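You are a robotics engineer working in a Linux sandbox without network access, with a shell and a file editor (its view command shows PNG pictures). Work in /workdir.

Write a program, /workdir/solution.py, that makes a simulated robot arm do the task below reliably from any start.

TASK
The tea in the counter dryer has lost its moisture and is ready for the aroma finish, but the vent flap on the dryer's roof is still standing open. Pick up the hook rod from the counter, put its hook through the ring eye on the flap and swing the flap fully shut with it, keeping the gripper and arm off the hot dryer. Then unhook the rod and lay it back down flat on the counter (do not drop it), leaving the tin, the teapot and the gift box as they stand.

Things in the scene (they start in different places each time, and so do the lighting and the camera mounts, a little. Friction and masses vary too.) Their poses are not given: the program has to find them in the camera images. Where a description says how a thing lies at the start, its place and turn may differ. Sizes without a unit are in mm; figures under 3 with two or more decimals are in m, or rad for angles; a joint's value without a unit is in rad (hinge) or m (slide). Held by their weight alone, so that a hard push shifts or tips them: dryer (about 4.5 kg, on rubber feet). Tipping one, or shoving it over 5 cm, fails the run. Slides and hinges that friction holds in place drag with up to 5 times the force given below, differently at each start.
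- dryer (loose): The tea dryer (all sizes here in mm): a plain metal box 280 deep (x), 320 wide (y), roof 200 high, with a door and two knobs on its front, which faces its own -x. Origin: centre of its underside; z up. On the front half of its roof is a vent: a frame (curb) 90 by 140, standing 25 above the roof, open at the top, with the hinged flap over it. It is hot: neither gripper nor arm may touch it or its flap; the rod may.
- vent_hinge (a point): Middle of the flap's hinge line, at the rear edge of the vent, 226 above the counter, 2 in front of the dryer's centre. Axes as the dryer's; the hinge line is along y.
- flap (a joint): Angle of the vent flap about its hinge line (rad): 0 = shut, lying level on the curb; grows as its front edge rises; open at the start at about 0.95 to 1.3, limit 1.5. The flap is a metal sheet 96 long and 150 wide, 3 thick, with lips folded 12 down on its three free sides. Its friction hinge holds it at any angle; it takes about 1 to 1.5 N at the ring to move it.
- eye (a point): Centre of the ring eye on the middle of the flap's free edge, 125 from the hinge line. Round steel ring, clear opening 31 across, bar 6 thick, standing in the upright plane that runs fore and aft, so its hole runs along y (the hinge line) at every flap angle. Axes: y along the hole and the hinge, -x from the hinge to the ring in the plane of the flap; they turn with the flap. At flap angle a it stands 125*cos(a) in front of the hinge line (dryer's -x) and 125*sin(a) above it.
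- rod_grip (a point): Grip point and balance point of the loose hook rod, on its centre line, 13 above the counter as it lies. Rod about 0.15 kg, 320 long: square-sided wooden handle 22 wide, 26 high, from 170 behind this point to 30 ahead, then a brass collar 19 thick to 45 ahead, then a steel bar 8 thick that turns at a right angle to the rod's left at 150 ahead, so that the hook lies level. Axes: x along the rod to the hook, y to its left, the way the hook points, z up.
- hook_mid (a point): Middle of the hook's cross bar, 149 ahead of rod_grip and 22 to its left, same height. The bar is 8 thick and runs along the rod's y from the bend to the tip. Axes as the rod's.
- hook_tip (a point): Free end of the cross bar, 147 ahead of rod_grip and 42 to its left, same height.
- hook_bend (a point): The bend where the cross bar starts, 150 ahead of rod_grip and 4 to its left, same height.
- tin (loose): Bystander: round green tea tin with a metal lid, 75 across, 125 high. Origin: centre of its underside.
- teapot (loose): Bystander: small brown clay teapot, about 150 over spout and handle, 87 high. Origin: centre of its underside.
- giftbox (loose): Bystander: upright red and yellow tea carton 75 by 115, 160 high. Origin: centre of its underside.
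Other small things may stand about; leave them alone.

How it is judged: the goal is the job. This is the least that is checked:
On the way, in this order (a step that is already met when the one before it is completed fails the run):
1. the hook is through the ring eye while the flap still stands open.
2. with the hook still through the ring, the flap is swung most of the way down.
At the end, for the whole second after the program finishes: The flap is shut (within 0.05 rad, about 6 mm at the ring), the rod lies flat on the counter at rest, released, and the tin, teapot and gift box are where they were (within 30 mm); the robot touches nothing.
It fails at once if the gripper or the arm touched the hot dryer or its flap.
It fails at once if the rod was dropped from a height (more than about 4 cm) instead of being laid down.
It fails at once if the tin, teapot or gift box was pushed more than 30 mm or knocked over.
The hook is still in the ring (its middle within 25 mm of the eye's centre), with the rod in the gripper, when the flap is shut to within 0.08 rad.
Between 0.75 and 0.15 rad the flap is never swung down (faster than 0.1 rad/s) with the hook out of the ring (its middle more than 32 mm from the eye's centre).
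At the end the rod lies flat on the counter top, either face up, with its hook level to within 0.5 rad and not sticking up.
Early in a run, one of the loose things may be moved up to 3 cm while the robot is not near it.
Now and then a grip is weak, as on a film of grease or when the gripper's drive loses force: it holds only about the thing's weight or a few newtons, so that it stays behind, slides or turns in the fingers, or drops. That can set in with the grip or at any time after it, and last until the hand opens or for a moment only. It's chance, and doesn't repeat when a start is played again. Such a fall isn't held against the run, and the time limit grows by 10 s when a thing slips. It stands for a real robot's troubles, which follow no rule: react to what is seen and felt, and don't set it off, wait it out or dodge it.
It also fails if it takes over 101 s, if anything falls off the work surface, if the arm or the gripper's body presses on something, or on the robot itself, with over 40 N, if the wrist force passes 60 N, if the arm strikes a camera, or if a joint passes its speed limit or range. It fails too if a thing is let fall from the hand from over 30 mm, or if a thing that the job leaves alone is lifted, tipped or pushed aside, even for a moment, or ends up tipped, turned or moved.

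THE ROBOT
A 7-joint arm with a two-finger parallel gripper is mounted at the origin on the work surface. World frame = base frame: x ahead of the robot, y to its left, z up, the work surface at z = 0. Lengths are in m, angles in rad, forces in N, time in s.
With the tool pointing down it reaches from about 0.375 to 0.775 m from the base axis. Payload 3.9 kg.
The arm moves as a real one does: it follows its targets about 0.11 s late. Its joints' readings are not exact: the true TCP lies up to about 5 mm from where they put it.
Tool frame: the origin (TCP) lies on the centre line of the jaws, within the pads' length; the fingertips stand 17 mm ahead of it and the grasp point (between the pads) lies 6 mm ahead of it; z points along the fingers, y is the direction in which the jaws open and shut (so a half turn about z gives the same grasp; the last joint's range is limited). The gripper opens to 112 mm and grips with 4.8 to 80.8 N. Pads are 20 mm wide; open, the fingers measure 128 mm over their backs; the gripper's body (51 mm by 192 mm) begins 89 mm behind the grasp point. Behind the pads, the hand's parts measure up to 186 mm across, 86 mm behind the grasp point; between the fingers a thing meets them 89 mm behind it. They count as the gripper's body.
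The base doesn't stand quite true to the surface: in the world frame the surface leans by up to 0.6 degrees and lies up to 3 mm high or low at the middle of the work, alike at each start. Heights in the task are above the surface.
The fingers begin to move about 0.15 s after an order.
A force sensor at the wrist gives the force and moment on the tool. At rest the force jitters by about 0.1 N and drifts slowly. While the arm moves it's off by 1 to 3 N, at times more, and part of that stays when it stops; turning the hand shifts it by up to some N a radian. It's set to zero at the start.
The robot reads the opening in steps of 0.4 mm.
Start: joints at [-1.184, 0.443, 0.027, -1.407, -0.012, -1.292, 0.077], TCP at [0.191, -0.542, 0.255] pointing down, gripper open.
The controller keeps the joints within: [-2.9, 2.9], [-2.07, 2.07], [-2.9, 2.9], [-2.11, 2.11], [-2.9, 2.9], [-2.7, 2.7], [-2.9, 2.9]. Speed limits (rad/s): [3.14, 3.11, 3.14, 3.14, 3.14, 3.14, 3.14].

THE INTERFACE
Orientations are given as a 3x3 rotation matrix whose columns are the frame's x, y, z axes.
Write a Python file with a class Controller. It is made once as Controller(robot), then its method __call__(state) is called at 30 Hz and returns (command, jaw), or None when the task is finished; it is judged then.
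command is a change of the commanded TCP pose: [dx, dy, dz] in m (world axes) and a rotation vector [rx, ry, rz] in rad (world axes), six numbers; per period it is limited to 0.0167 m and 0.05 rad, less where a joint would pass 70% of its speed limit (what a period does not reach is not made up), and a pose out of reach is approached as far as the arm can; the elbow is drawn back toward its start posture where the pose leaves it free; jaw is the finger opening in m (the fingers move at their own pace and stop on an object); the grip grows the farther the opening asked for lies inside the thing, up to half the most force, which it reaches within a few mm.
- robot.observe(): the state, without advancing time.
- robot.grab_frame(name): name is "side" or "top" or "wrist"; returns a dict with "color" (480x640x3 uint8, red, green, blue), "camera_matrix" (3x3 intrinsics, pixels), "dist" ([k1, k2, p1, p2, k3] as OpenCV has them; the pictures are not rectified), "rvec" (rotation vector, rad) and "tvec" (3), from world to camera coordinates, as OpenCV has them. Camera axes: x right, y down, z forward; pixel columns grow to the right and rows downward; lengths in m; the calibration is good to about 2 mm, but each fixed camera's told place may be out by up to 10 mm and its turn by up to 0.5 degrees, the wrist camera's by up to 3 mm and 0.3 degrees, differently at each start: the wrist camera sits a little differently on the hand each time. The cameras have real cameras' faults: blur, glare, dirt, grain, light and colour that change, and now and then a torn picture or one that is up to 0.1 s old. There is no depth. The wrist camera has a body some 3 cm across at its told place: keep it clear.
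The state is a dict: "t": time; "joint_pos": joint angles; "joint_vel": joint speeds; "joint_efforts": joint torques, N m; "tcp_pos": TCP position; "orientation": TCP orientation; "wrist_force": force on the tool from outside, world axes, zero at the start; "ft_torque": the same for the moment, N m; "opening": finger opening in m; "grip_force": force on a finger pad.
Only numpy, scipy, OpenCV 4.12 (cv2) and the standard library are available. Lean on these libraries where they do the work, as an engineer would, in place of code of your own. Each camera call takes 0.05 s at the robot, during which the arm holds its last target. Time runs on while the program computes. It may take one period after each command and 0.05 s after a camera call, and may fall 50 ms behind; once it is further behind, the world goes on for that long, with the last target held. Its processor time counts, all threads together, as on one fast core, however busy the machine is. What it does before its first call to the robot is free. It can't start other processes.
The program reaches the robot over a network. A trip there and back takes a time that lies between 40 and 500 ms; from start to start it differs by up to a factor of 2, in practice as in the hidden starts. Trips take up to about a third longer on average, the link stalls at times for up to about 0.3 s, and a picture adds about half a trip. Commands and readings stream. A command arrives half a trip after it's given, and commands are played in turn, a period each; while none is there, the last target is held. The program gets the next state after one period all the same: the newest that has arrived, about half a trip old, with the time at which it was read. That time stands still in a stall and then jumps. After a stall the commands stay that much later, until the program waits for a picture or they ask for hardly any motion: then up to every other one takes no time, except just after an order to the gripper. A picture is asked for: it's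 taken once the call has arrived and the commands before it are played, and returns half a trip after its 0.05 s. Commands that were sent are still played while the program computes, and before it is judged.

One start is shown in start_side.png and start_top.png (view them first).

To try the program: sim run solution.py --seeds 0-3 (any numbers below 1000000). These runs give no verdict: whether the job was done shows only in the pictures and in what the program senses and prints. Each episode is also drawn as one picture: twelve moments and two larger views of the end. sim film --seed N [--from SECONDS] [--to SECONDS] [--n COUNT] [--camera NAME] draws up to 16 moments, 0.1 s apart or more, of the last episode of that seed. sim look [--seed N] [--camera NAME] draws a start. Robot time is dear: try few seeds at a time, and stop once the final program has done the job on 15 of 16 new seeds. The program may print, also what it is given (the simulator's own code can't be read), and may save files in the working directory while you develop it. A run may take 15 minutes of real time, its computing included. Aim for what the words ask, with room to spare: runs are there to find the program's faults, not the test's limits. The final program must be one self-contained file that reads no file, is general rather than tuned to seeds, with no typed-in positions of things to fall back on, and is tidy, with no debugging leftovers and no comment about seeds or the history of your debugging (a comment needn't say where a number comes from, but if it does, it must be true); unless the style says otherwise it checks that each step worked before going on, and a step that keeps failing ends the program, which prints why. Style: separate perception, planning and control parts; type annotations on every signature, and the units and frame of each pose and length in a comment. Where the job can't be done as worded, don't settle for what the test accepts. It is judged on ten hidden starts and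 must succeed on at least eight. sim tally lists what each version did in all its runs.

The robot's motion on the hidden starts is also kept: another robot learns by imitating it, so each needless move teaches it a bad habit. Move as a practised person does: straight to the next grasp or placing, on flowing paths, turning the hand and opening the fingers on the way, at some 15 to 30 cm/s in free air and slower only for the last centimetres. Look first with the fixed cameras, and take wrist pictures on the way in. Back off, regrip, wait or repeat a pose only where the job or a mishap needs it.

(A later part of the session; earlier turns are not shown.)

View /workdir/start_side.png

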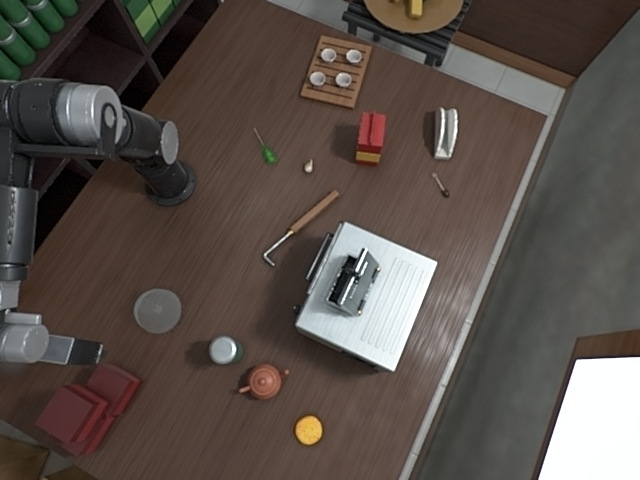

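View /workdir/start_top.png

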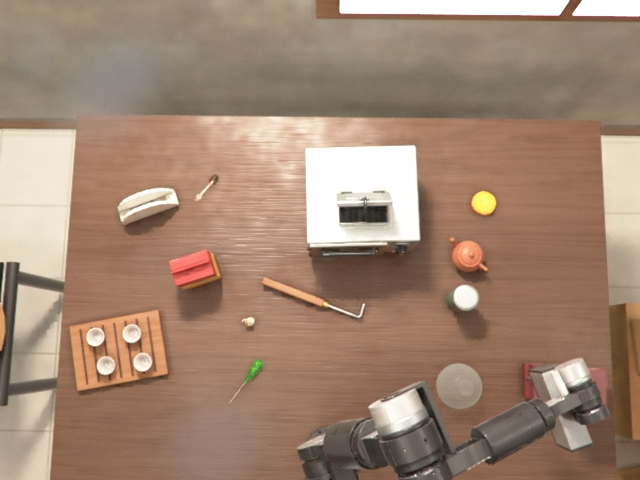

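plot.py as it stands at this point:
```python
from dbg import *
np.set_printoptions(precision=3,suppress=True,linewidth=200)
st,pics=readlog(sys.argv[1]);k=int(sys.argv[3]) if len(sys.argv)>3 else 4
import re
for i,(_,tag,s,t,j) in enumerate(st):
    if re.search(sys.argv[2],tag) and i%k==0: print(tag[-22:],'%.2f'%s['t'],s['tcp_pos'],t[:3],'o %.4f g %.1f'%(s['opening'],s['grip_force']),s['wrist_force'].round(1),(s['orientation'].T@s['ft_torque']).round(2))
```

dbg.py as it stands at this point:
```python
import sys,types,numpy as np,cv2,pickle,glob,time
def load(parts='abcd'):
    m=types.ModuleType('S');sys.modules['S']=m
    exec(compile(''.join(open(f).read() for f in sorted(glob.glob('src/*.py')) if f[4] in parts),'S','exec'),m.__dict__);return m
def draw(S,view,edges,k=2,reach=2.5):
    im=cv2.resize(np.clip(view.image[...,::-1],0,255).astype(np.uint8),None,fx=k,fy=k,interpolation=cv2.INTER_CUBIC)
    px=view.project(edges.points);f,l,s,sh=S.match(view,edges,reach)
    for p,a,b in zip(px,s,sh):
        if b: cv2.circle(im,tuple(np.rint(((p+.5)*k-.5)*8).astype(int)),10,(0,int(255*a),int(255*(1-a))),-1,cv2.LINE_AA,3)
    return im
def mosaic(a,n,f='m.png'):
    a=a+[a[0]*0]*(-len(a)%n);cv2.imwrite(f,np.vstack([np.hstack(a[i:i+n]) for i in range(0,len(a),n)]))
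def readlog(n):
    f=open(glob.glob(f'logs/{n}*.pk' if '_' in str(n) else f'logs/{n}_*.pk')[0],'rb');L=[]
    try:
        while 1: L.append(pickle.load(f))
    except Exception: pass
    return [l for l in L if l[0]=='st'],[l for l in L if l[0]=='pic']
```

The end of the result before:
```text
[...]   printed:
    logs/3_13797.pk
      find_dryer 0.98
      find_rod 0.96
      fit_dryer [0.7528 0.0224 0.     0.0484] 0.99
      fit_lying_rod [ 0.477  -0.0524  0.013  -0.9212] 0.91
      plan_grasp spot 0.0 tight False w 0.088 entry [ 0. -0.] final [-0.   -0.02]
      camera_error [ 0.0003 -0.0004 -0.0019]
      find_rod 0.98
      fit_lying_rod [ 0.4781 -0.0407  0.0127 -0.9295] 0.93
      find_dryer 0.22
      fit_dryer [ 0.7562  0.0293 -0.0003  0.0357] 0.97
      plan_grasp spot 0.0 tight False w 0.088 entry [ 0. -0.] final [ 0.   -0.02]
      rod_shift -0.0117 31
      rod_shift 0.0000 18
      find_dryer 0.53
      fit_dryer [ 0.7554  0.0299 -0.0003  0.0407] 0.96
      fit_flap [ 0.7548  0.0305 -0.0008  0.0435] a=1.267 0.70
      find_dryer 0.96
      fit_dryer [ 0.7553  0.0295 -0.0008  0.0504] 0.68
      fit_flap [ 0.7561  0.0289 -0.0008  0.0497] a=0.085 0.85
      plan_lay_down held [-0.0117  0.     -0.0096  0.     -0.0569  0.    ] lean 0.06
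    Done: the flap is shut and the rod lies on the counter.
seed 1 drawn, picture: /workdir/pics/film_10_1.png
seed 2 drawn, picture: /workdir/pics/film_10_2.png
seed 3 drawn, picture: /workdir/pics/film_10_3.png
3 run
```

```bash
cd /workdir; python3 plot.py 2 'close_on|check|swing|unhook|lay' 3 | cut -c1-170; cat > pics.py <<'E'
from dbg import *
a=[]
for n in sys.argv[1:]:
    a+=[cv2.putText(p[2]['color'][...,::-1].copy(),f'{n} {p[3]["t"]:.1f}',(5,470),0,1,(0,255,255),2) for p in readlog(n)[1] if p[1]=='wrist']
mosaic([cv2.resize(x,(480,360),interpolation=cv2.INTER_AREA) for x in a],4)
E
python3 pics.py 2 1 3
```

View /workdir/m.png

```text
up/close_on_rod/follow 5.70 [0.492 0.142 0.321] [0.491 0.143 0.32 ] o 0.1118 g 0.0 [-5.2  5.7 -0.1] [ 0.01  0.06 -0.07]
up/close_on_rod/follow 5.81 [0.492 0.142 0.321] [0.488 0.143 0.314] o 0.1118 g 0.0 [-5.1  5.5  0.1] [ 0.01  0.05 -0.06]
up/close_on_rod/follow 5.91 [0.492 0.143 0.321] [0.482 0.143 0.302] o 0.1118 g 0.0 [-5.1  5.9  0. ] [ 0.01  0.05 -0.05]
up/close_on_rod/follow 5.99 [0.492 0.143 0.321] [0.474 0.144 0.284] o 0.1118 g 0.0 [-5.5  5.6  0.1] [ 0.01  0.05 -0.06]
up/close_on_rod/follow 6.10 [0.491 0.143 0.32 ] [0.464 0.144 0.263] o 0.1118 g 0.0 [-4.7  5.4  1.4] [ 0.01 -0.01 -0.08]
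up/close_on_rod/follow 6.21 [0.489 0.143 0.312] [0.453 0.144 0.241] o 0.1118 g 0.0 [-4.6  6.1  1.6] [-0.03  0.02 -0.06]
up/close_on_rod/follow 6.29 [0.485 0.143 0.301] [0.442 0.145 0.219] o 0.1118 g 0.0 [-3.4  5.1  0.2] [-0.02  0.06 -0.05]
up/close_on_rod/follow 6.42 [0.475 0.143 0.279] [0.432 0.145 0.197] o 0.1118 g 0.0 [-4.3  7.   1.3] [-0.03  0.14 -0.05]
up/close_on_rod/follow 6.50 [0.466 0.144 0.262] [0.421 0.145 0.175] o 0.1118 g 0.0 [-4.5  4.9 -1.6] [ 0.    0.23 -0.06]
up/close_on_rod/follow 6.62 [0.453 0.144 0.238] [0.412 0.144 0.152] o 0.1118 g 0.0 [-5.5  7.2 -2.3] [ 0.01  0.32 -0.05]
up/close_on_rod/follow 6.71 [0.444 0.145 0.221] [0.409 0.138 0.126] o 0.1118 g 0.0 [-7.9  3.2  1.1] [ 0.04  0.43 -0.07]
up/close_on_rod/follow 6.79 [0.436 0.145 0.206] [0.412 0.128 0.101] o 0.1118 g 0.0 [-6.3  6.3 -2.7] [-0.01  0.4  -0.06]
up/close_on_rod/follow 6.91 [0.425 0.145 0.181] [0.418 0.116 0.08 ] o 0.1118 g 0.0 [-7.   6.4 -2.7] [ 0.02  0.51 -0.06]
up/close_on_rod/follow 6.97 [0.418 0.146 0.166] [0.422 0.108 0.065] o 0.1118 g 0.0 [-7.4  8.1 -0.9] [ 0.03  0.58 -0.07]
up/close_on_rod/follow 7.08 [0.411 0.144 0.141] [0.425 0.104 0.057] o 0.1118 g 0.0 [-6.   8.6  0.1] [ 0.03  0.72 -0.07]
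up/close_on_rod/follow 7.20 [0.412 0.133 0.109] [0.425 0.102 0.054] o 0.1118 g 0.0 [-7.4  8.1 -3.9] [ 0.03  0.7  -0.08]
k_up/close_on_rod/wait 7.30 [0.418 0.12  0.087] [0.425 0.102 0.054] o 0.1118 g 0.0 [-5.4  4.2 -4. ] [ 0.02  0.67 -0.06]
k_up/close_on_rod/wait 7.39 [0.422 0.112 0.072] [0.425 0.102 0.054] o 0.1118 g 0.0 [-5.8  5.  -3.3] [ 0.    0.66 -0.07]
up/close_on_rod/follow 7.97 [0.426 0.102 0.054] [0.426 0.102 0.05 ] o 0.1118 g 0.0 [-4.8  6.4 -1.9] [-0.    0.65 -0.06]
up/close_on_rod/follow 8.07 [0.426 0.102 0.054] [0.427 0.1   0.045] o 0.1118 g 0.0 [-5.   6.5 -1.9] [ 0.    0.65 -0.06]
up/close_on_rod/follow 8.16 [0.426 0.102 0.054] [0.428 0.097 0.04 ] o 0.1118 g 0.0 [-4.7  6.5 -2. ] [-0.01  0.65 -0.06]
up/close_on_rod/follow 8.26 [0.426 0.102 0.053] [0.43  0.095 0.035] o 0.1118 g 0.0 [-5.3  6.4 -1.7] [-0.    0.64 -0.06]
up/close_on_rod/follow 8.34 [0.426 0.102 0.051] [0.431 0.092 0.029] o 0.1118 g 0.0 [-5.2  6.1 -1.9] [-0.01  0.65 -0.06]
up/close_on_rod/follow 8.48 [0.427 0.099 0.044] [0.433 0.089 0.024] o 0.1118 g 0.0 [-4.8  7.2 -2.8] [ 0.01  0.66 -0.05]
up/close_on_rod/follow 8.58 [0.428 0.096 0.038] [0.433 0.088 0.022] o 0.1118 g 0.0 [-5.1  7.3 -2.7] [ 0.    0.66 -0.06]
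up/close_on_rod/follow 8.68 [0.429 0.093 0.033] [0.433 0.088 0.022] o 0.1118 g 0.0 [-5.1  6.7 -2.9] [ 0.    0.66 -0.06]
up/close_on_rod/follow 8.71 [0.43  0.093 0.032] [0.432 0.088 0.022] o 0.1118 g 0.0 [-5.2  6.3 -2.6] [-0.01  0.66 -0.06]
up/close_on_rod/follow 8.88 [0.432 0.088 0.024] [0.431 0.088 0.022] o 0.1118 g 0.0 [-5.3  6.1 -2.4] [-0.    0.65 -0.07]
up/close_on_rod/follow 8.96 [0.432 0.087 0.022] [0.43  0.088 0.022] o 0.1118 g 0.0 [-5.8  6.5 -3.2] [ 0.02  0.68 -0.07]
up/close_on_rod/follow 9.08 [0.431 0.085 0.02 ] [0.429 0.088 0.022] o 0.1111 g 0.0 [-4.9  5.8 -2.5] [ 0.01  0.63 -0.06]
up/close_on_rod/follow 9.16 [0.43  0.086 0.02 ] [0.428 0.088 0.021] o 0.1092 g 0.0 [-5.2  6.3 -1.6] [ 0.02  0.6  -0.06]
up/close_on_rod/follow 9.27 [0.43  0.087 0.02 ] [0.428 0.088 0.021] o 0.1053 g 0.2 [-4.8  7.6 -2.5] [-0.11  0.63 -0.08]
up/close_on_rod/follow 9.38 [0.428 0.086 0.019] [0.427 0.088 0.021] o 0.1003 g 0.2 [-5.7  6.8 -2.2] [-0.08  0.61 -0.08]
up/close_on_rod/follow 9.44 [0.428 0.086 0.019] [0.426 0.088 0.021] o 0.0977 g 0.3 [-5.   7.1 -1.1] [-0.1   0.6  -0.07]
up/close_on_rod/follow 9.57 [0.426 0.085 0.019] [0.425 0.088 0.021] o 0.0912 g 0.3 [-4.1  8.2 -0.2] [-0.17  0.49 -0.06]
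up/close_on_rod/follow 9.66 [0.425 0.085 0.018] [0.424 0.088 0.02 ] o 0.0869 g 0.3 [-4.3  6.2 -0.7] [-0.14  0.4  -0.06]
up/close_on_rod/follow 9.76 [0.424 0.085 0.018] [0.423 0.087 0.02 ] o 0.0823 g 0.4 [-3.8  6.9  0.3] [-0.21  0.35 -0.07]
up/close_on_rod/follow 9.87 [0.423 0.085 0.018] [0.422 0.087 0.02 ] o 0.0770 g 0.4 [-3.5  6.8 -0.1] [-0.17  0.31 -0.07]
up/close_on_rod/follow 9.97 [0.422 0.085 0.018] [0.422 0.087 0.02 ] o 0.0716 g 0.5 [-4.1  6.9 -0.5] [-0.24  0.25 -0.07]
up/close_on_rod/follow 10.08 [0.421 0.085 0.018] [0.421 0.087 0.02 ] o 0.0663 g 0.4 [-2.4  6.7  0.2] [-0.22  0.22 -0.07]
up/close_on_rod/follow 10.18 [0.42  0.085 0.017] [0.42  0.087 0.02 ] o 0.0620 g 0.4 [-3.2  7.3  0.9] [-0.23  0.18 -0.07]
k_up/close_on_rod/wait 10.27 [0.419 0.085 0.017] [0.42  0.087 0.02 ] o 0.0575 g 0.3 [-3.   5.9  1.2] [-0.16  0.16 -0.07]
k_up/close_on_rod/wait 10.38 [0.418 0.085 0.017] [0.42  0.087 0.02 ] o 0.0521 g 0.4 [-2.9  6.3  0.7] [-0.21  0.11 -0.07]
k_up/close_on_rod/wait 10.48 [0.418 0.085 0.017] [0.42  0.087 0.02 ] o 0.0467 g 0.3 [-2.3  6.3  0.9] [-0.2   0.09 -0.07]
k_up/close_on_rod/wait 10.55 [0.417 0.085 0.017] [0.42  0.087 0.02 ] o 0.0433 g 0.3 [-3.4  5.7 -0. ] [-0.18  0.07 -0.08]
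shut_flap/swing/follow 16.28 [0.547 0.091 0.318] [0.544 0.093 0.322] o 0.0218 g 40.4 [ 0.5  6.1 -1.7] [ 0.1  -0.17 -0.09]
shut_flap/swing/follow 16.39 [0.546 0.093 0.318] [0.54  0.092 0.319] o 0.0218 g 40.4 [ 0.7  5.  -1.4] [ 0.02 -0.17 -0.08]
shut_flap/swing/follow 16.48 [0.546 0.093 0.318] [0.53  0.089 0.313] o 0.0218 g 40.4 [ 0.2  4.9 -1.7] [ 0.02 -0.17 -0.08]
shut_flap/swing/follow 16.56 [0.546 0.094 0.318] [0.522 0.087 0.305] o 0.0218 g 40.4 [ 0.5  5.  -1.8] [ 0.02 -0.17 -0.09]
shut_flap/swing/follow 16.64 [0.546 0.095 0.318] [0.515 0.085 0.296] o 0.0218 g 40.4 [ 0.9  5.4 -0.9] [ 0.04 -0.13 -0.08]
shut_flap/swing/follow 16.77 [0.543 0.093 0.315] [0.508 0.083 0.287] o 0.0218 g 40.4 [ 1.6  4.8 -0.8] [-0.01 -0.07 -0.08]
shut_flap/swing/follow 16.87 [0.537 0.091 0.311] [0.502 0.081 0.277] o 0.0218 g 40.4 [4.8 7.4 1.7] [ 0.33  1.22 -0.13]
shut_flap/swing/follow 16.93 [0.531 0.09  0.307] [0.497 0.08  0.267] o 0.0218 g 40.4 [4.2 7.8 4.1] [ 0.43  1.11 -0.15]
shut_flap/swing/follow 17.07 [0.52  0.085 0.295] [0.493 0.079 0.256] o 0.0218 g 40.4 [2.4 6.8 2.3] [ 0.39  1.02 -0.17]
shut_flap/swing/follow 17.18 [0.513 0.082 0.286] [0.489 0.078 0.245] o 0.0218 g 40.4 [2.9 7.5 2.5] [ 0.34  0.96 -0.14]
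shut_flap/swing/follow 17.27 [0.508 0.08  0.277] [0.486 0.077 0.234] o 0.0218 g 40.4 [2.1 5.4 2.6] [ 0.32  0.91 -0.12]
shut_flap/swing/follow 17.36 [0.503 0.079 0.27 ] [0.484 0.076 0.222] o 0.0218 g 40.4 [1.7 4.8 1.6] [ 0.25  0.77 -0.08]
shut_flap/swing/follow 17.49 [0.499 0.077 0.258] [0.483 0.076 0.211] o 0.0218 g 40.4 [1.9 5.3 3.5] [ 0.25  0.78 -0.08]
shut_flap/swing/follow 17.58 [0.495 0.076 0.248] [0.483 0.076 0.199] o 0.0218 g 40.4 [1.3 5.9 3.4] [ 0.18  0.74 -0.04]
shut_flap/swing/follow 17.65 [0.493 0.076 0.241] [0.483 0.076 0.189] o 0.0218 g 40.4 [0.3 4.5 3.5] [ 0.15  0.69 -0.03]
shut_flap/swing/follow 17.78 [0.489 0.075 0.226] [0.483 0.076 0.183] o 0.0218 g 40.4 [0.7 5.1 3.5] [ 0.11  0.6  -0.03]
shut_flap/swing/follow 17.85 [0.488 0.074 0.219] [0.482 0.076 0.179] o 0.0218 g 40.4 [1.3 5.1 3.6] [ 0.1   0.53 -0.02]
shut_flap/swing/follow 17.98 [0.487 0.074 0.207] [0.481 0.075 0.177] o 0.0218 g 40.4 [-0.2  4.6  4.4] [ 0.05  0.46 -0.  ]
shut_flap/swing/follow 18.07 [0.487 0.074 0.198] [0.48  0.075 0.175] o 0.0218 g 40.4 [0.5 5.5 4.3] [ 0.08  0.4  -0.02]
shut_flap/swing/follow 18.19 [0.486 0.074 0.187] [0.478 0.075 0.174] o 0.0218 g 40.4 [0.2 4.6 4.7] [ 0.08  0.35 -0.04]
shut_flap/swing/follow 18.27 [0.486 0.074 0.181] [0.477 0.074 0.172] o 0.0218 g 40.4 [0.8 5.5 3.5] [ 0.11  0.45 -0.04]
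shut_flap/swing/follow 18.39 [0.484 0.074 0.176] [0.476 0.074 0.17 ] o 0.0218 g 40.4 [2.2 5.3 4.4] [ 0.15  0.86 -0.02]
shut_flap/swing/follow 18.49 [0.483 0.074 0.173] [0.475 0.074 0.169] o 0.0218 g 40.4 [0.7 5.7 5.1] [ 0.16  0.87 -0.02]
hut_flap/unhook/follow 18.52 [0.482 0.074 0.173] [0.475 0.074 0.172] o 0.0218 g 40.4 [1.6 5.9 5.2] [ 0.18  1.   -0.02]
hut_flap/unhook/follow 18.69 [0.481 0.074 0.17 ] [0.476 0.073 0.177] o 0.0218 g 40.4 [6.  6.6 6.7] [0.25 1.91 0.03]
hut_flap/unhook/follow 18.77 [0.481 0.074 0.169] [0.478 0.066 0.178] o 0.0218 g 40.4 [5.6 7.5 6.8] [0.28 2.01 0.03]
hut_flap/unhook/follow 18.89 [0.48  0.074 0.167] [0.481 0.058 0.178] o 0.0218 g 40.4 [7.  7.4 7.5] [0.33 2.35 0.04]
hut_flap/unhook/follow 18.96 [0.48  0.074 0.167] [0.483 0.049 0.178] o 0.0218 g 40.4 [7.3 7.2 7.7] [0.31 2.34 0.06]
hut_flap/unhook/follow 19.08 [0.479 0.074 0.168] [0.485 0.041 0.178] o 0.0218 g 40.4 [8.7 6.8 6.4] [0.2  2.38 0.11]
hut_flap/unhook/follow 19.18 [0.479 0.072 0.169] [0.484 0.03  0.179] o 0.0218 g 40.4 [5.7 9.5 5. ] [ 0.72  1.86 -0.23]
hut_flap/unhook/follow 19.25 [0.48  0.068 0.17 ] [0.473 0.025 0.183] o 0.0218 g 40.4 [ 6.9 10.4  5.1] [ 0.87  1.78 -0.3 ]
hut_flap/unhook/follow 19.38 [0.483 0.057 0.172] [0.457 0.02  0.188] o 0.0218 g 40.4 [6.2 9.6 3.8] [ 0.8   1.51 -0.2 ]
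hut_flap/unhook/follow 19.49 [0.483 0.047 0.172] [0.446 0.017 0.191] o 0.0218 g 40.4 [-0.5  4.7 -0.6] [-0.01 -0.4  -0.11]
hut_flap/unhook/follow 19.54 [0.482 0.042 0.171] [0.441 0.016 0.193] o 0.0218 g 40.4 [-0.2  3.8 -1.8] [ 0.03 -0.42 -0.08]
ttempt/lay_down/follow 20.12 [0.442 0.014 0.189] [0.44  0.016 0.193] o 0.0218 g 40.4 [-0.1  5.5 -1.1] [ 0.05 -0.38 -0.09]
ttempt/lay_down/follow 20.27 [0.442 0.015 0.189] [0.44  0.018 0.193] o 0.0218 g 40.4 [ 0.2  5.1 -1.2] [ 0.02 -0.39 -0.08]
ttempt/lay_down/follow 20.39 [0.442 0.015 0.189] [0.439 0.021 0.193] o 0.0218 g 40.4 [ 0.2  4.9 -1. ] [ 0.02 -0.39 -0.08]
ttempt/lay_down/follow 20.50 [0.442 0.015 0.189] [0.437 0.025 0.192] o 0.0218 g 40.4 [ 0.4  5.  -1.1] [ 0.01 -0.37 -0.07]
ttempt/lay_down/follow 20.59 [0.439 0.015 0.188] [0.436 0.031 0.192] o 0.0218 g 40.4 [ 0.3  3.8 -0.9] [-0.01 -0.32 -0.09]
ttempt/lay_down/follow 20.69 [0.437 0.016 0.189] [0.434 0.036 0.191] o 0.0218 g 40.4 [-0.4  4.5 -0.6] [-0.   -0.39 -0.07]
ttempt/lay_down/follow 20.76 [0.437 0.017 0.19 ] [0.432 0.042 0.19 ] o 0.0218 g 40.4 [-0.4  4.3 -1.4] [ 0.02 -0.37 -0.07]
ttempt/lay_down/follow 20.89 [0.436 0.023 0.19 ] [0.43  0.047 0.188] o 0.0218 g 40.4 [-1.4  2.1 -1.1] [ 0.01 -0.33 -0.07]
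ttempt/lay_down/follow 21.00 [0.434 0.028 0.189] [0.429 0.053 0.187] o 0.0218 g 40.4 [-0.6  6.8 -1.1] [ 0.02 -0.28 -0.09]
ttempt/lay_down/follow 21.06 [0.433 0.031 0.189] [0.427 0.059 0.186] o 0.0218 g 40.4 [-1.   4.7 -1. ] [-0.01 -0.27 -0.08]
ttempt/lay_down/follow 21.20 [0.431 0.041 0.187] [0.425 0.064 0.184] o 0.0218 g 40.4 [-1.9  6.9 -3.2] [ 0.02 -0.2  -0.09]
ttempt/lay_down/follow 21.29 [0.429 0.046 0.186] [0.424 0.07  0.183] o 0.0218 g 40.4 [-0.2  7.3 -1.9] [ 0.05 -0.11 -0.1 ]
ttempt/lay_down/follow 21.38 [0.428 0.049 0.185] [0.422 0.076 0.182] o 0.0218 g 40.4 [-1.5  5.  -1.7] [ 0.   -0.13 -0.09]
ttempt/lay_down/follow 21.50 [0.426 0.054 0.183] [0.42  0.081 0.18 ] o 0.0218 g 40.4 [-2.6  6.1 -2.9] [ 0.02 -0.07 -0.09]
ttempt/lay_down/follow 21.55 [0.425 0.057 0.183] [0.419 0.084 0.178] o 0.0218 g 40.4 [-3.3  7.1 -1.2] [ 0.01 -0.04 -0.09]
ttempt/lay_down/follow 21.70 [0.424 0.065 0.181] [0.418 0.086 0.165] o 0.0218 g 40.4 [-2.8  6.3 -0.8] [ 0.06  0.02 -0.09]
ttempt/lay_down/follow 21.80 [0.424 0.071 0.181] [0.418 0.087 0.147] o 0.0218 g 40.4 [-2.1  7.5 -0.4] [-0.04  0.11 -0.09]
ttempt/lay_down/follow 21.90 [0.422 0.077 0.18 ] [0.418 0.087 0.121] o 0.0218 g 40.4 [-5.5  5.4 -1.5] [-0.    0.17 -0.09]
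ttempt/lay_down/follow 21.94 [0.421 0.078 0.179] [0.418 0.087 0.094] o 0.0218 g 40.4 [-3.8  6.7 -2.5] [ 0.1   0.15 -0.08]
ttempt/lay_down/follow 22.02 [0.42  0.081 0.175] [0.418 0.087 0.069] o 0.0218 g 40.4 [-4.4  6.6 -1.1] [ 0.03  0.19 -0.08]
ttempt/lay_down/follow 22.18 [0.42  0.086 0.153] [0.418 0.087 0.051] o 0.0218 g 40.4 [-3.7  7.8 -2.8] [-0.05  0.26 -0.08]
ttempt/lay_down/follow 22.30 [0.42  0.087 0.129] [0.418 0.087 0.041] o 0.0218 g 40.4 [-2.7  6.3 -0.6] [ 0.    0.18 -0.07]
ttempt/lay_down/follow 22.38 [0.421 0.087 0.109] [0.418 0.087 0.034] o 0.0218 g 40.4 [-4.4  5.1 -1.8] [ 0.01  0.18 -0.08]
ttempt/lay_down/follow 22.50 [0.421 0.086 0.076] [0.418 0.087 0.027] o 0.0218 g 40.4 [-5.8  5.3 -2.2] [ 0.03  0.22 -0.07]
ttempt/lay_down/follow 22.59 [0.42  0.085 0.057] [0.418 0.087 0.023] o 0.0218 g 40.4 [-2.6  7.5 -1.9] [ 0.01  0.21 -0.07]
ttempt/lay_down/follow 22.68 [0.42  0.085 0.044] [0.418 0.087 0.019] o 0.0218 g 40.4 [-3.6  5.1 -1.9] [ 0.04  0.2  -0.07]
t/lay_down/let_go/wait 22.77 [0.421 0.085 0.037] [0.418 0.087 0.019] o 0.0218 g 40.4 [-4.4  6.4 -1.2] [ 0.    0.2  -0.06]
t/lay_down/let_go/wait 22.88 [0.421 0.086 0.028] [0.418 0.087 0.019] o 0.0218 g 40.4 [-4.   6.9 -2.1] [-0.    0.2  -0.07]
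t/lay_down/let_go/wait 22.99 [0.42  0.086 0.022] [0.418 0.087 0.019] o 0.0218 g 40.4 [-3.9  7.6  2.1] [ 0.07 -0.3   0.  ]
t/lay_down/let_go/wait 23.09 [0.42  0.086 0.018] [0.418 0.087 0.019] o 0.0218 g 40.4 [-4.8  8.5  0.8] [ 0.05 -0.31 -0.05]
t/lay_down/let_go/wait 23.18 [0.42  0.086 0.017] [0.418 0.087 0.019] o 0.0218 g 40.4 [-8.8 12.5 48.4] [0.8  0.51 0.  ]
ttempt/lay_down/follow 23.30 [0.42  0.086 0.016] [0.418 0.087 0.02 ] o 0.0287 g 0.8 [-2.9  7.   1.7] [-0.28  0.13 -0.06]
ttempt/lay_down/follow 23.40 [0.423 0.086 0.016] [0.418 0.087 0.024] o 0.0402 g 4.9 [6.4 9.5 9.6] [-2.15  0.09 -0.02]
ttempt/lay_down/follow 23.47 [0.423 0.086 0.016] [0.418 0.087 0.036] o 0.0444 g 4.4 [4.5 8.9 8.5] [-1.78  0.06 -0.02]
ttempt/lay_down/follow 23.58 [0.423 0.086 0.016] [0.418 0.087 0.052] o 0.0460 g 4.6 [4.7 9.7 8.9] [-1.95  0.12 -0.01]
ttempt/lay_down/follow 23.70 [0.423 0.086 0.016] [0.418 0.087 0.063] o 0.0460 g 3.4 [3.2 8.7 6. ] [-1.48  0.07 -0.02]
ttempt/lay_down/follow 23.79 [0.419 0.085 0.016] [0.418 0.087 0.068] o 0.0460 g 0.0 [-3.7  5.3 -0.6] [ 0.01  0.14 -0.07]
```

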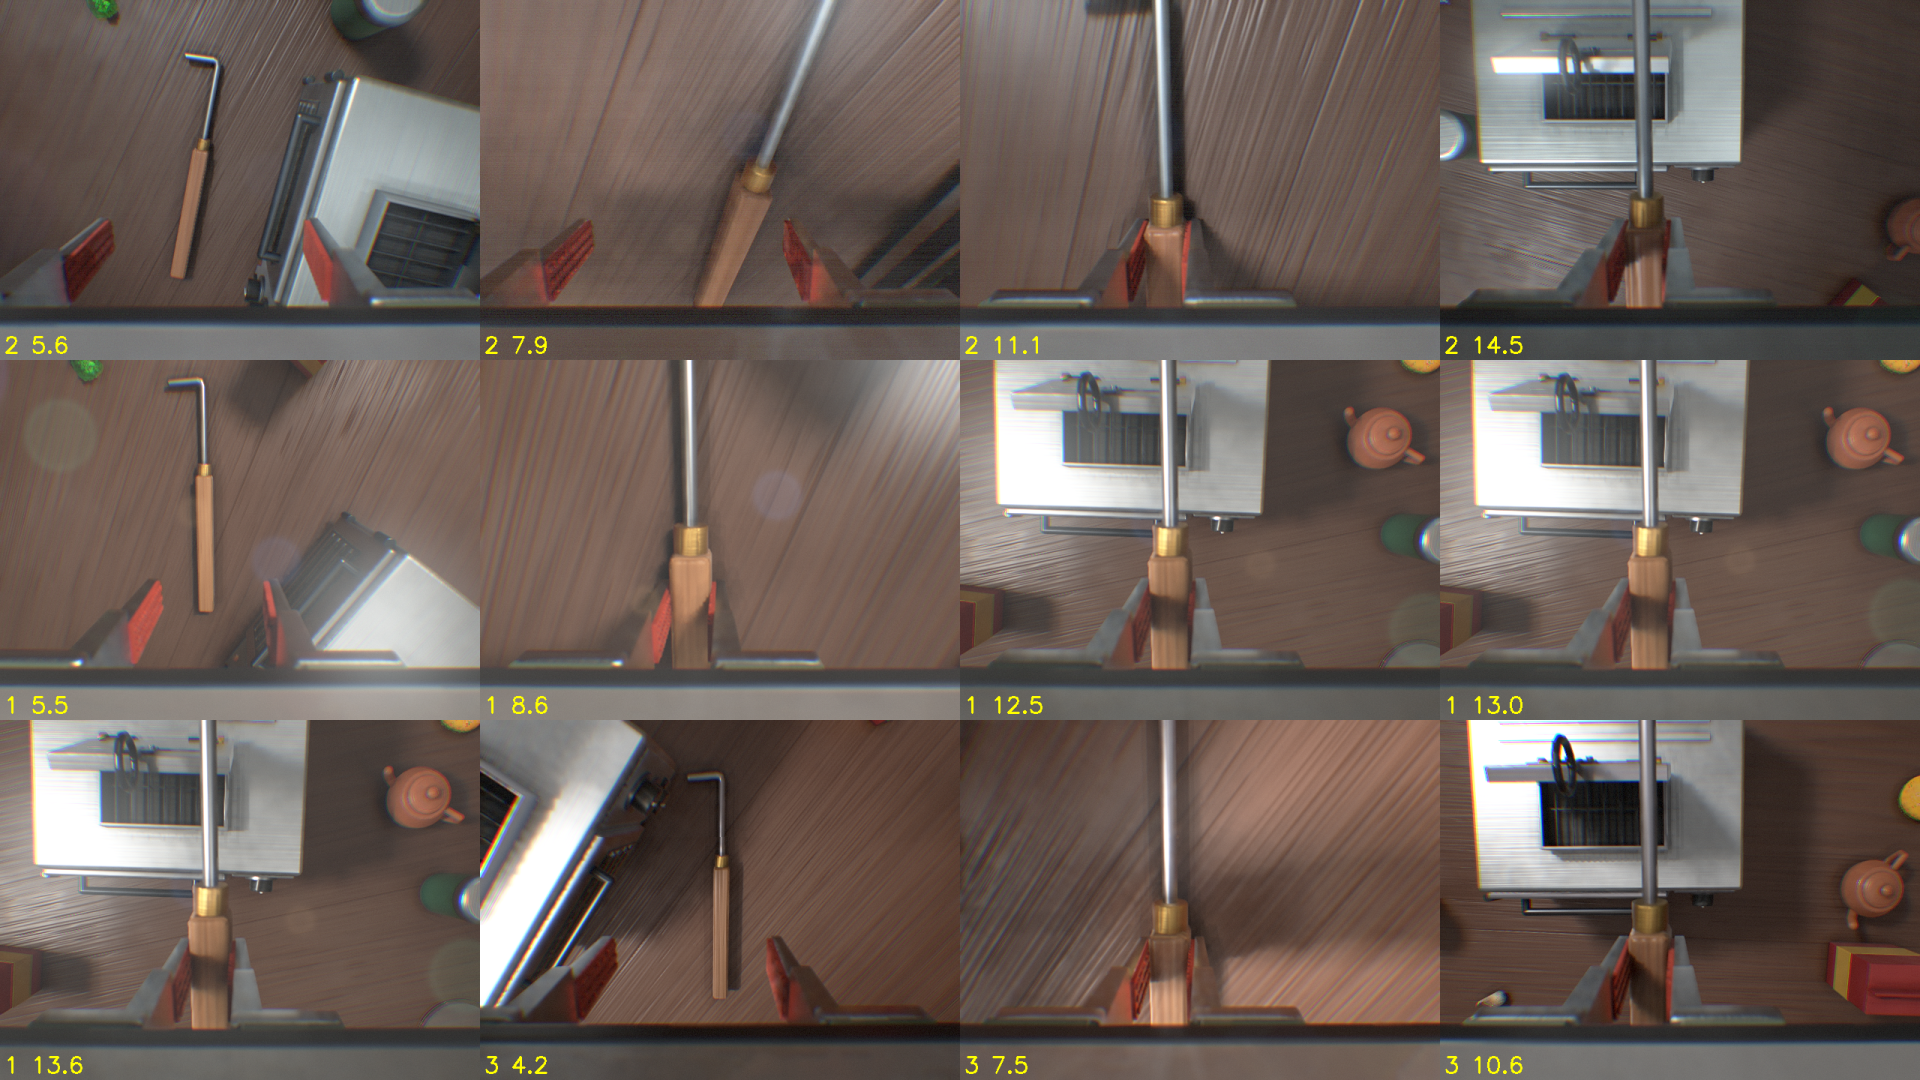

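```bash
cd /workdir; cat > trk.py <<'E'
from dbg import *
S=load('ab');np.set_printoptions(precision=1,suppress=True,linewidth=200)
import io
for n in sys.argv[1:]:
    f=open(glob.glob(f'logs/{n}_*.pk')[0],'rb');L=[]
    try:
        while 1: L.append(pickle.load(f))
    except Exception: pass
    off=np.zeros(3);last=None
    for i,l in enumerate(L):
        if l[0]=='st': last=l
        elif last is not None:
            if l[1]=='wrist':
                h=S.hand_of(S.View(l[2]),0)[:3];tgt=last[3][:3]-off
                print(n,l[4],'%.1f'%l[3]['t'],'r %.3f'%np.hypot(*h[:2]),'pic-true',1e3*(h-tgt),'state-true',1e3*(l[3]['tcp_pos']-tgt),'q4 %.2f'%l[3]['joint_pos'][3]);off=h-tgt;last=(0,0,0,np.r_[h,0,0,0])
            else: print(n,'side','state-true',1e3*(l[3]['tcp_pos']-last[3][:3]+off),'q4 %.2f'%l[3]['joint_pos'][3])
        if l[0]=='st' and i+1<len(L) and L[i+1][0]=='st' and L[i+1][1]!=l[1] and ('hook_ring/wait' in l[1] or 'let_go' in l[1]): print(n,l[1][-16:],1e3*(l[2]['tcp_pos']-l[3][:3]+off),'q4 %.2f'%l[2]['joint_pos'][3])
E
python3 trk.py 1 2 3; sim film --seed 3 --from 5.6 --to 7.4 --n 8 --camera wrist
```

View /workdir/pics/part_3_3.png

```text
1 wrist_view 5.5 r 0.517 pic-true [ 0.  -0.4  1. ] state-true [ 0.4 -1.4  0.9] q4 -1.53
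1 wrist_view 8.6 r 0.481 pic-true [-0.3 -0.4  0.4] state-true [-0.  -0.3  0.4] q4 -1.96
1 wrist_view 12.5 r 0.557 pic-true [-0.4  0.7  2.5] state-true [ 0.5 -0.1  2.1] q4 -1.20
1 wrist_view 13.0 r 0.558 pic-true [ 0.8 -0.3  1.4] state-true [ 0.4 -0.3  0.8] q4 -1.20
1 wrist_view 13.6 r 0.557 pic-true [ 0.2 -0.3  0.5] state-true [ 0.2 -0.3  0.5] q4 -1.20
1 p/hook_ring/wait [-0.8 -5.9  3.2] q4 -1.48
1 side state-true [ 0.8 -2.3  1.9] q4 -2.11
1 down/let_go/wait [ 0.  -0.9  0.7] q4 -1.96
2 wrist_view 5.6 r 0.512 pic-true [-0.3 -0.1  1.1] state-true [ 0.4 -1.4  1. ] q4 -1.54
2 wrist_view 7.9 r 0.439 pic-true [0.7 0.6 1.1] state-true [0.5 0.1 1.1] q4 -2.10
2 wrist_view 11.1 r 0.427 pic-true [-0.7 -0.2 -0.3] state-true [-0.1 -0.6  0.3] q4 -2.09
2 wrist_view 14.5 r 0.576 pic-true [-1.5  0.9  4.5] state-true [-0.3  0.4  2.8] q4 -1.14
2 p/hook_ring/wait [ 0.6 -2.1  0.7] q4 -1.48
2 side state-true [ 0.2 -0.6  0.5] q4 -2.08
2 down/let_go/wait [ 0.4 -0.1  2.3] q4 -2.09
3 wrist_view 4.2 r 0.509 pic-true [0.  1.2 0.9] state-true [-0.1 -1.1  0.8] q4 -1.52
3 wrist_view 7.5 r 0.465 pic-true [ 0.2 -0.4  0.5] state-true [ 0.4 -0.4  0.5] q4 -1.99
3 wrist_view 10.6 r 0.596 pic-true [-0.5  1.1  1.9] state-true [-0.1  1.4  1.3] q4 -1.14
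3 p/hook_ring/wait [ 0.3 -4.7  0.6] q4 -1.41
3 side state-true [-1.2 -1.1 -1.7] q4 -2.10
3 down/let_go/wait [0.4 0.4 0.6] q4 -1.88
picture: /workdir/pics/part_3_3.png
```

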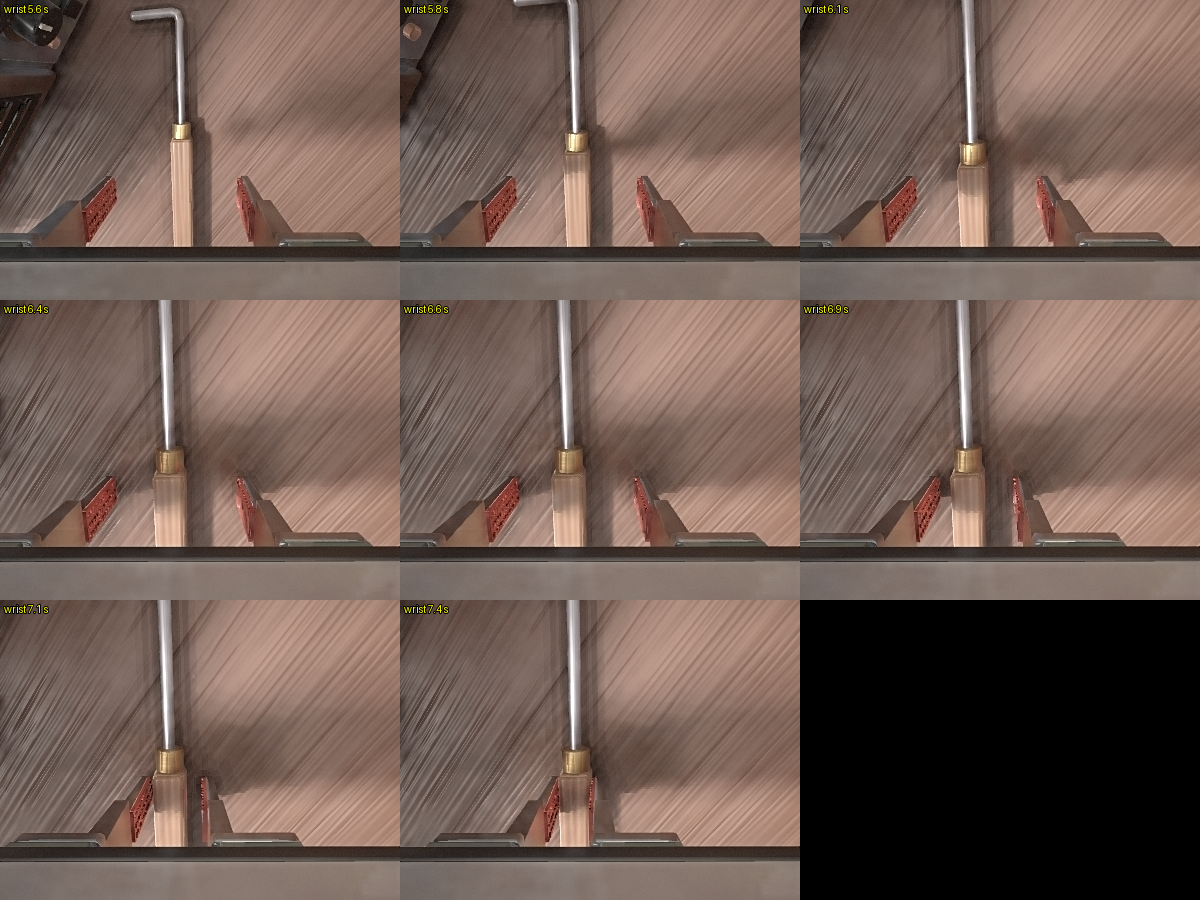

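```bash
cd /workdir; sim film --seed 3 --from 3.6 --to 5.8 --n 12 --camera wrist; sim film --seed 1 --from 5.0 --to 10.5 --n 12 --camera wrist
```

```bash
cd /workdir; ls -t pics | head -2; python3 -c "
import cv2,numpy as np,glob,os
f=sorted(glob.glob('pics/part*'),key=os.path.getmtime)[-2:];cv2.imwrite('m.png',np.hstack([cv2.imread(x) for x in f]))"
```

View /workdir/m.png

```text
picture: /workdir/pics/part_4_3.png
picture: /workdir/pics/part_5_1.png
```

```text
part_5_1.png
part_4_3.png
```

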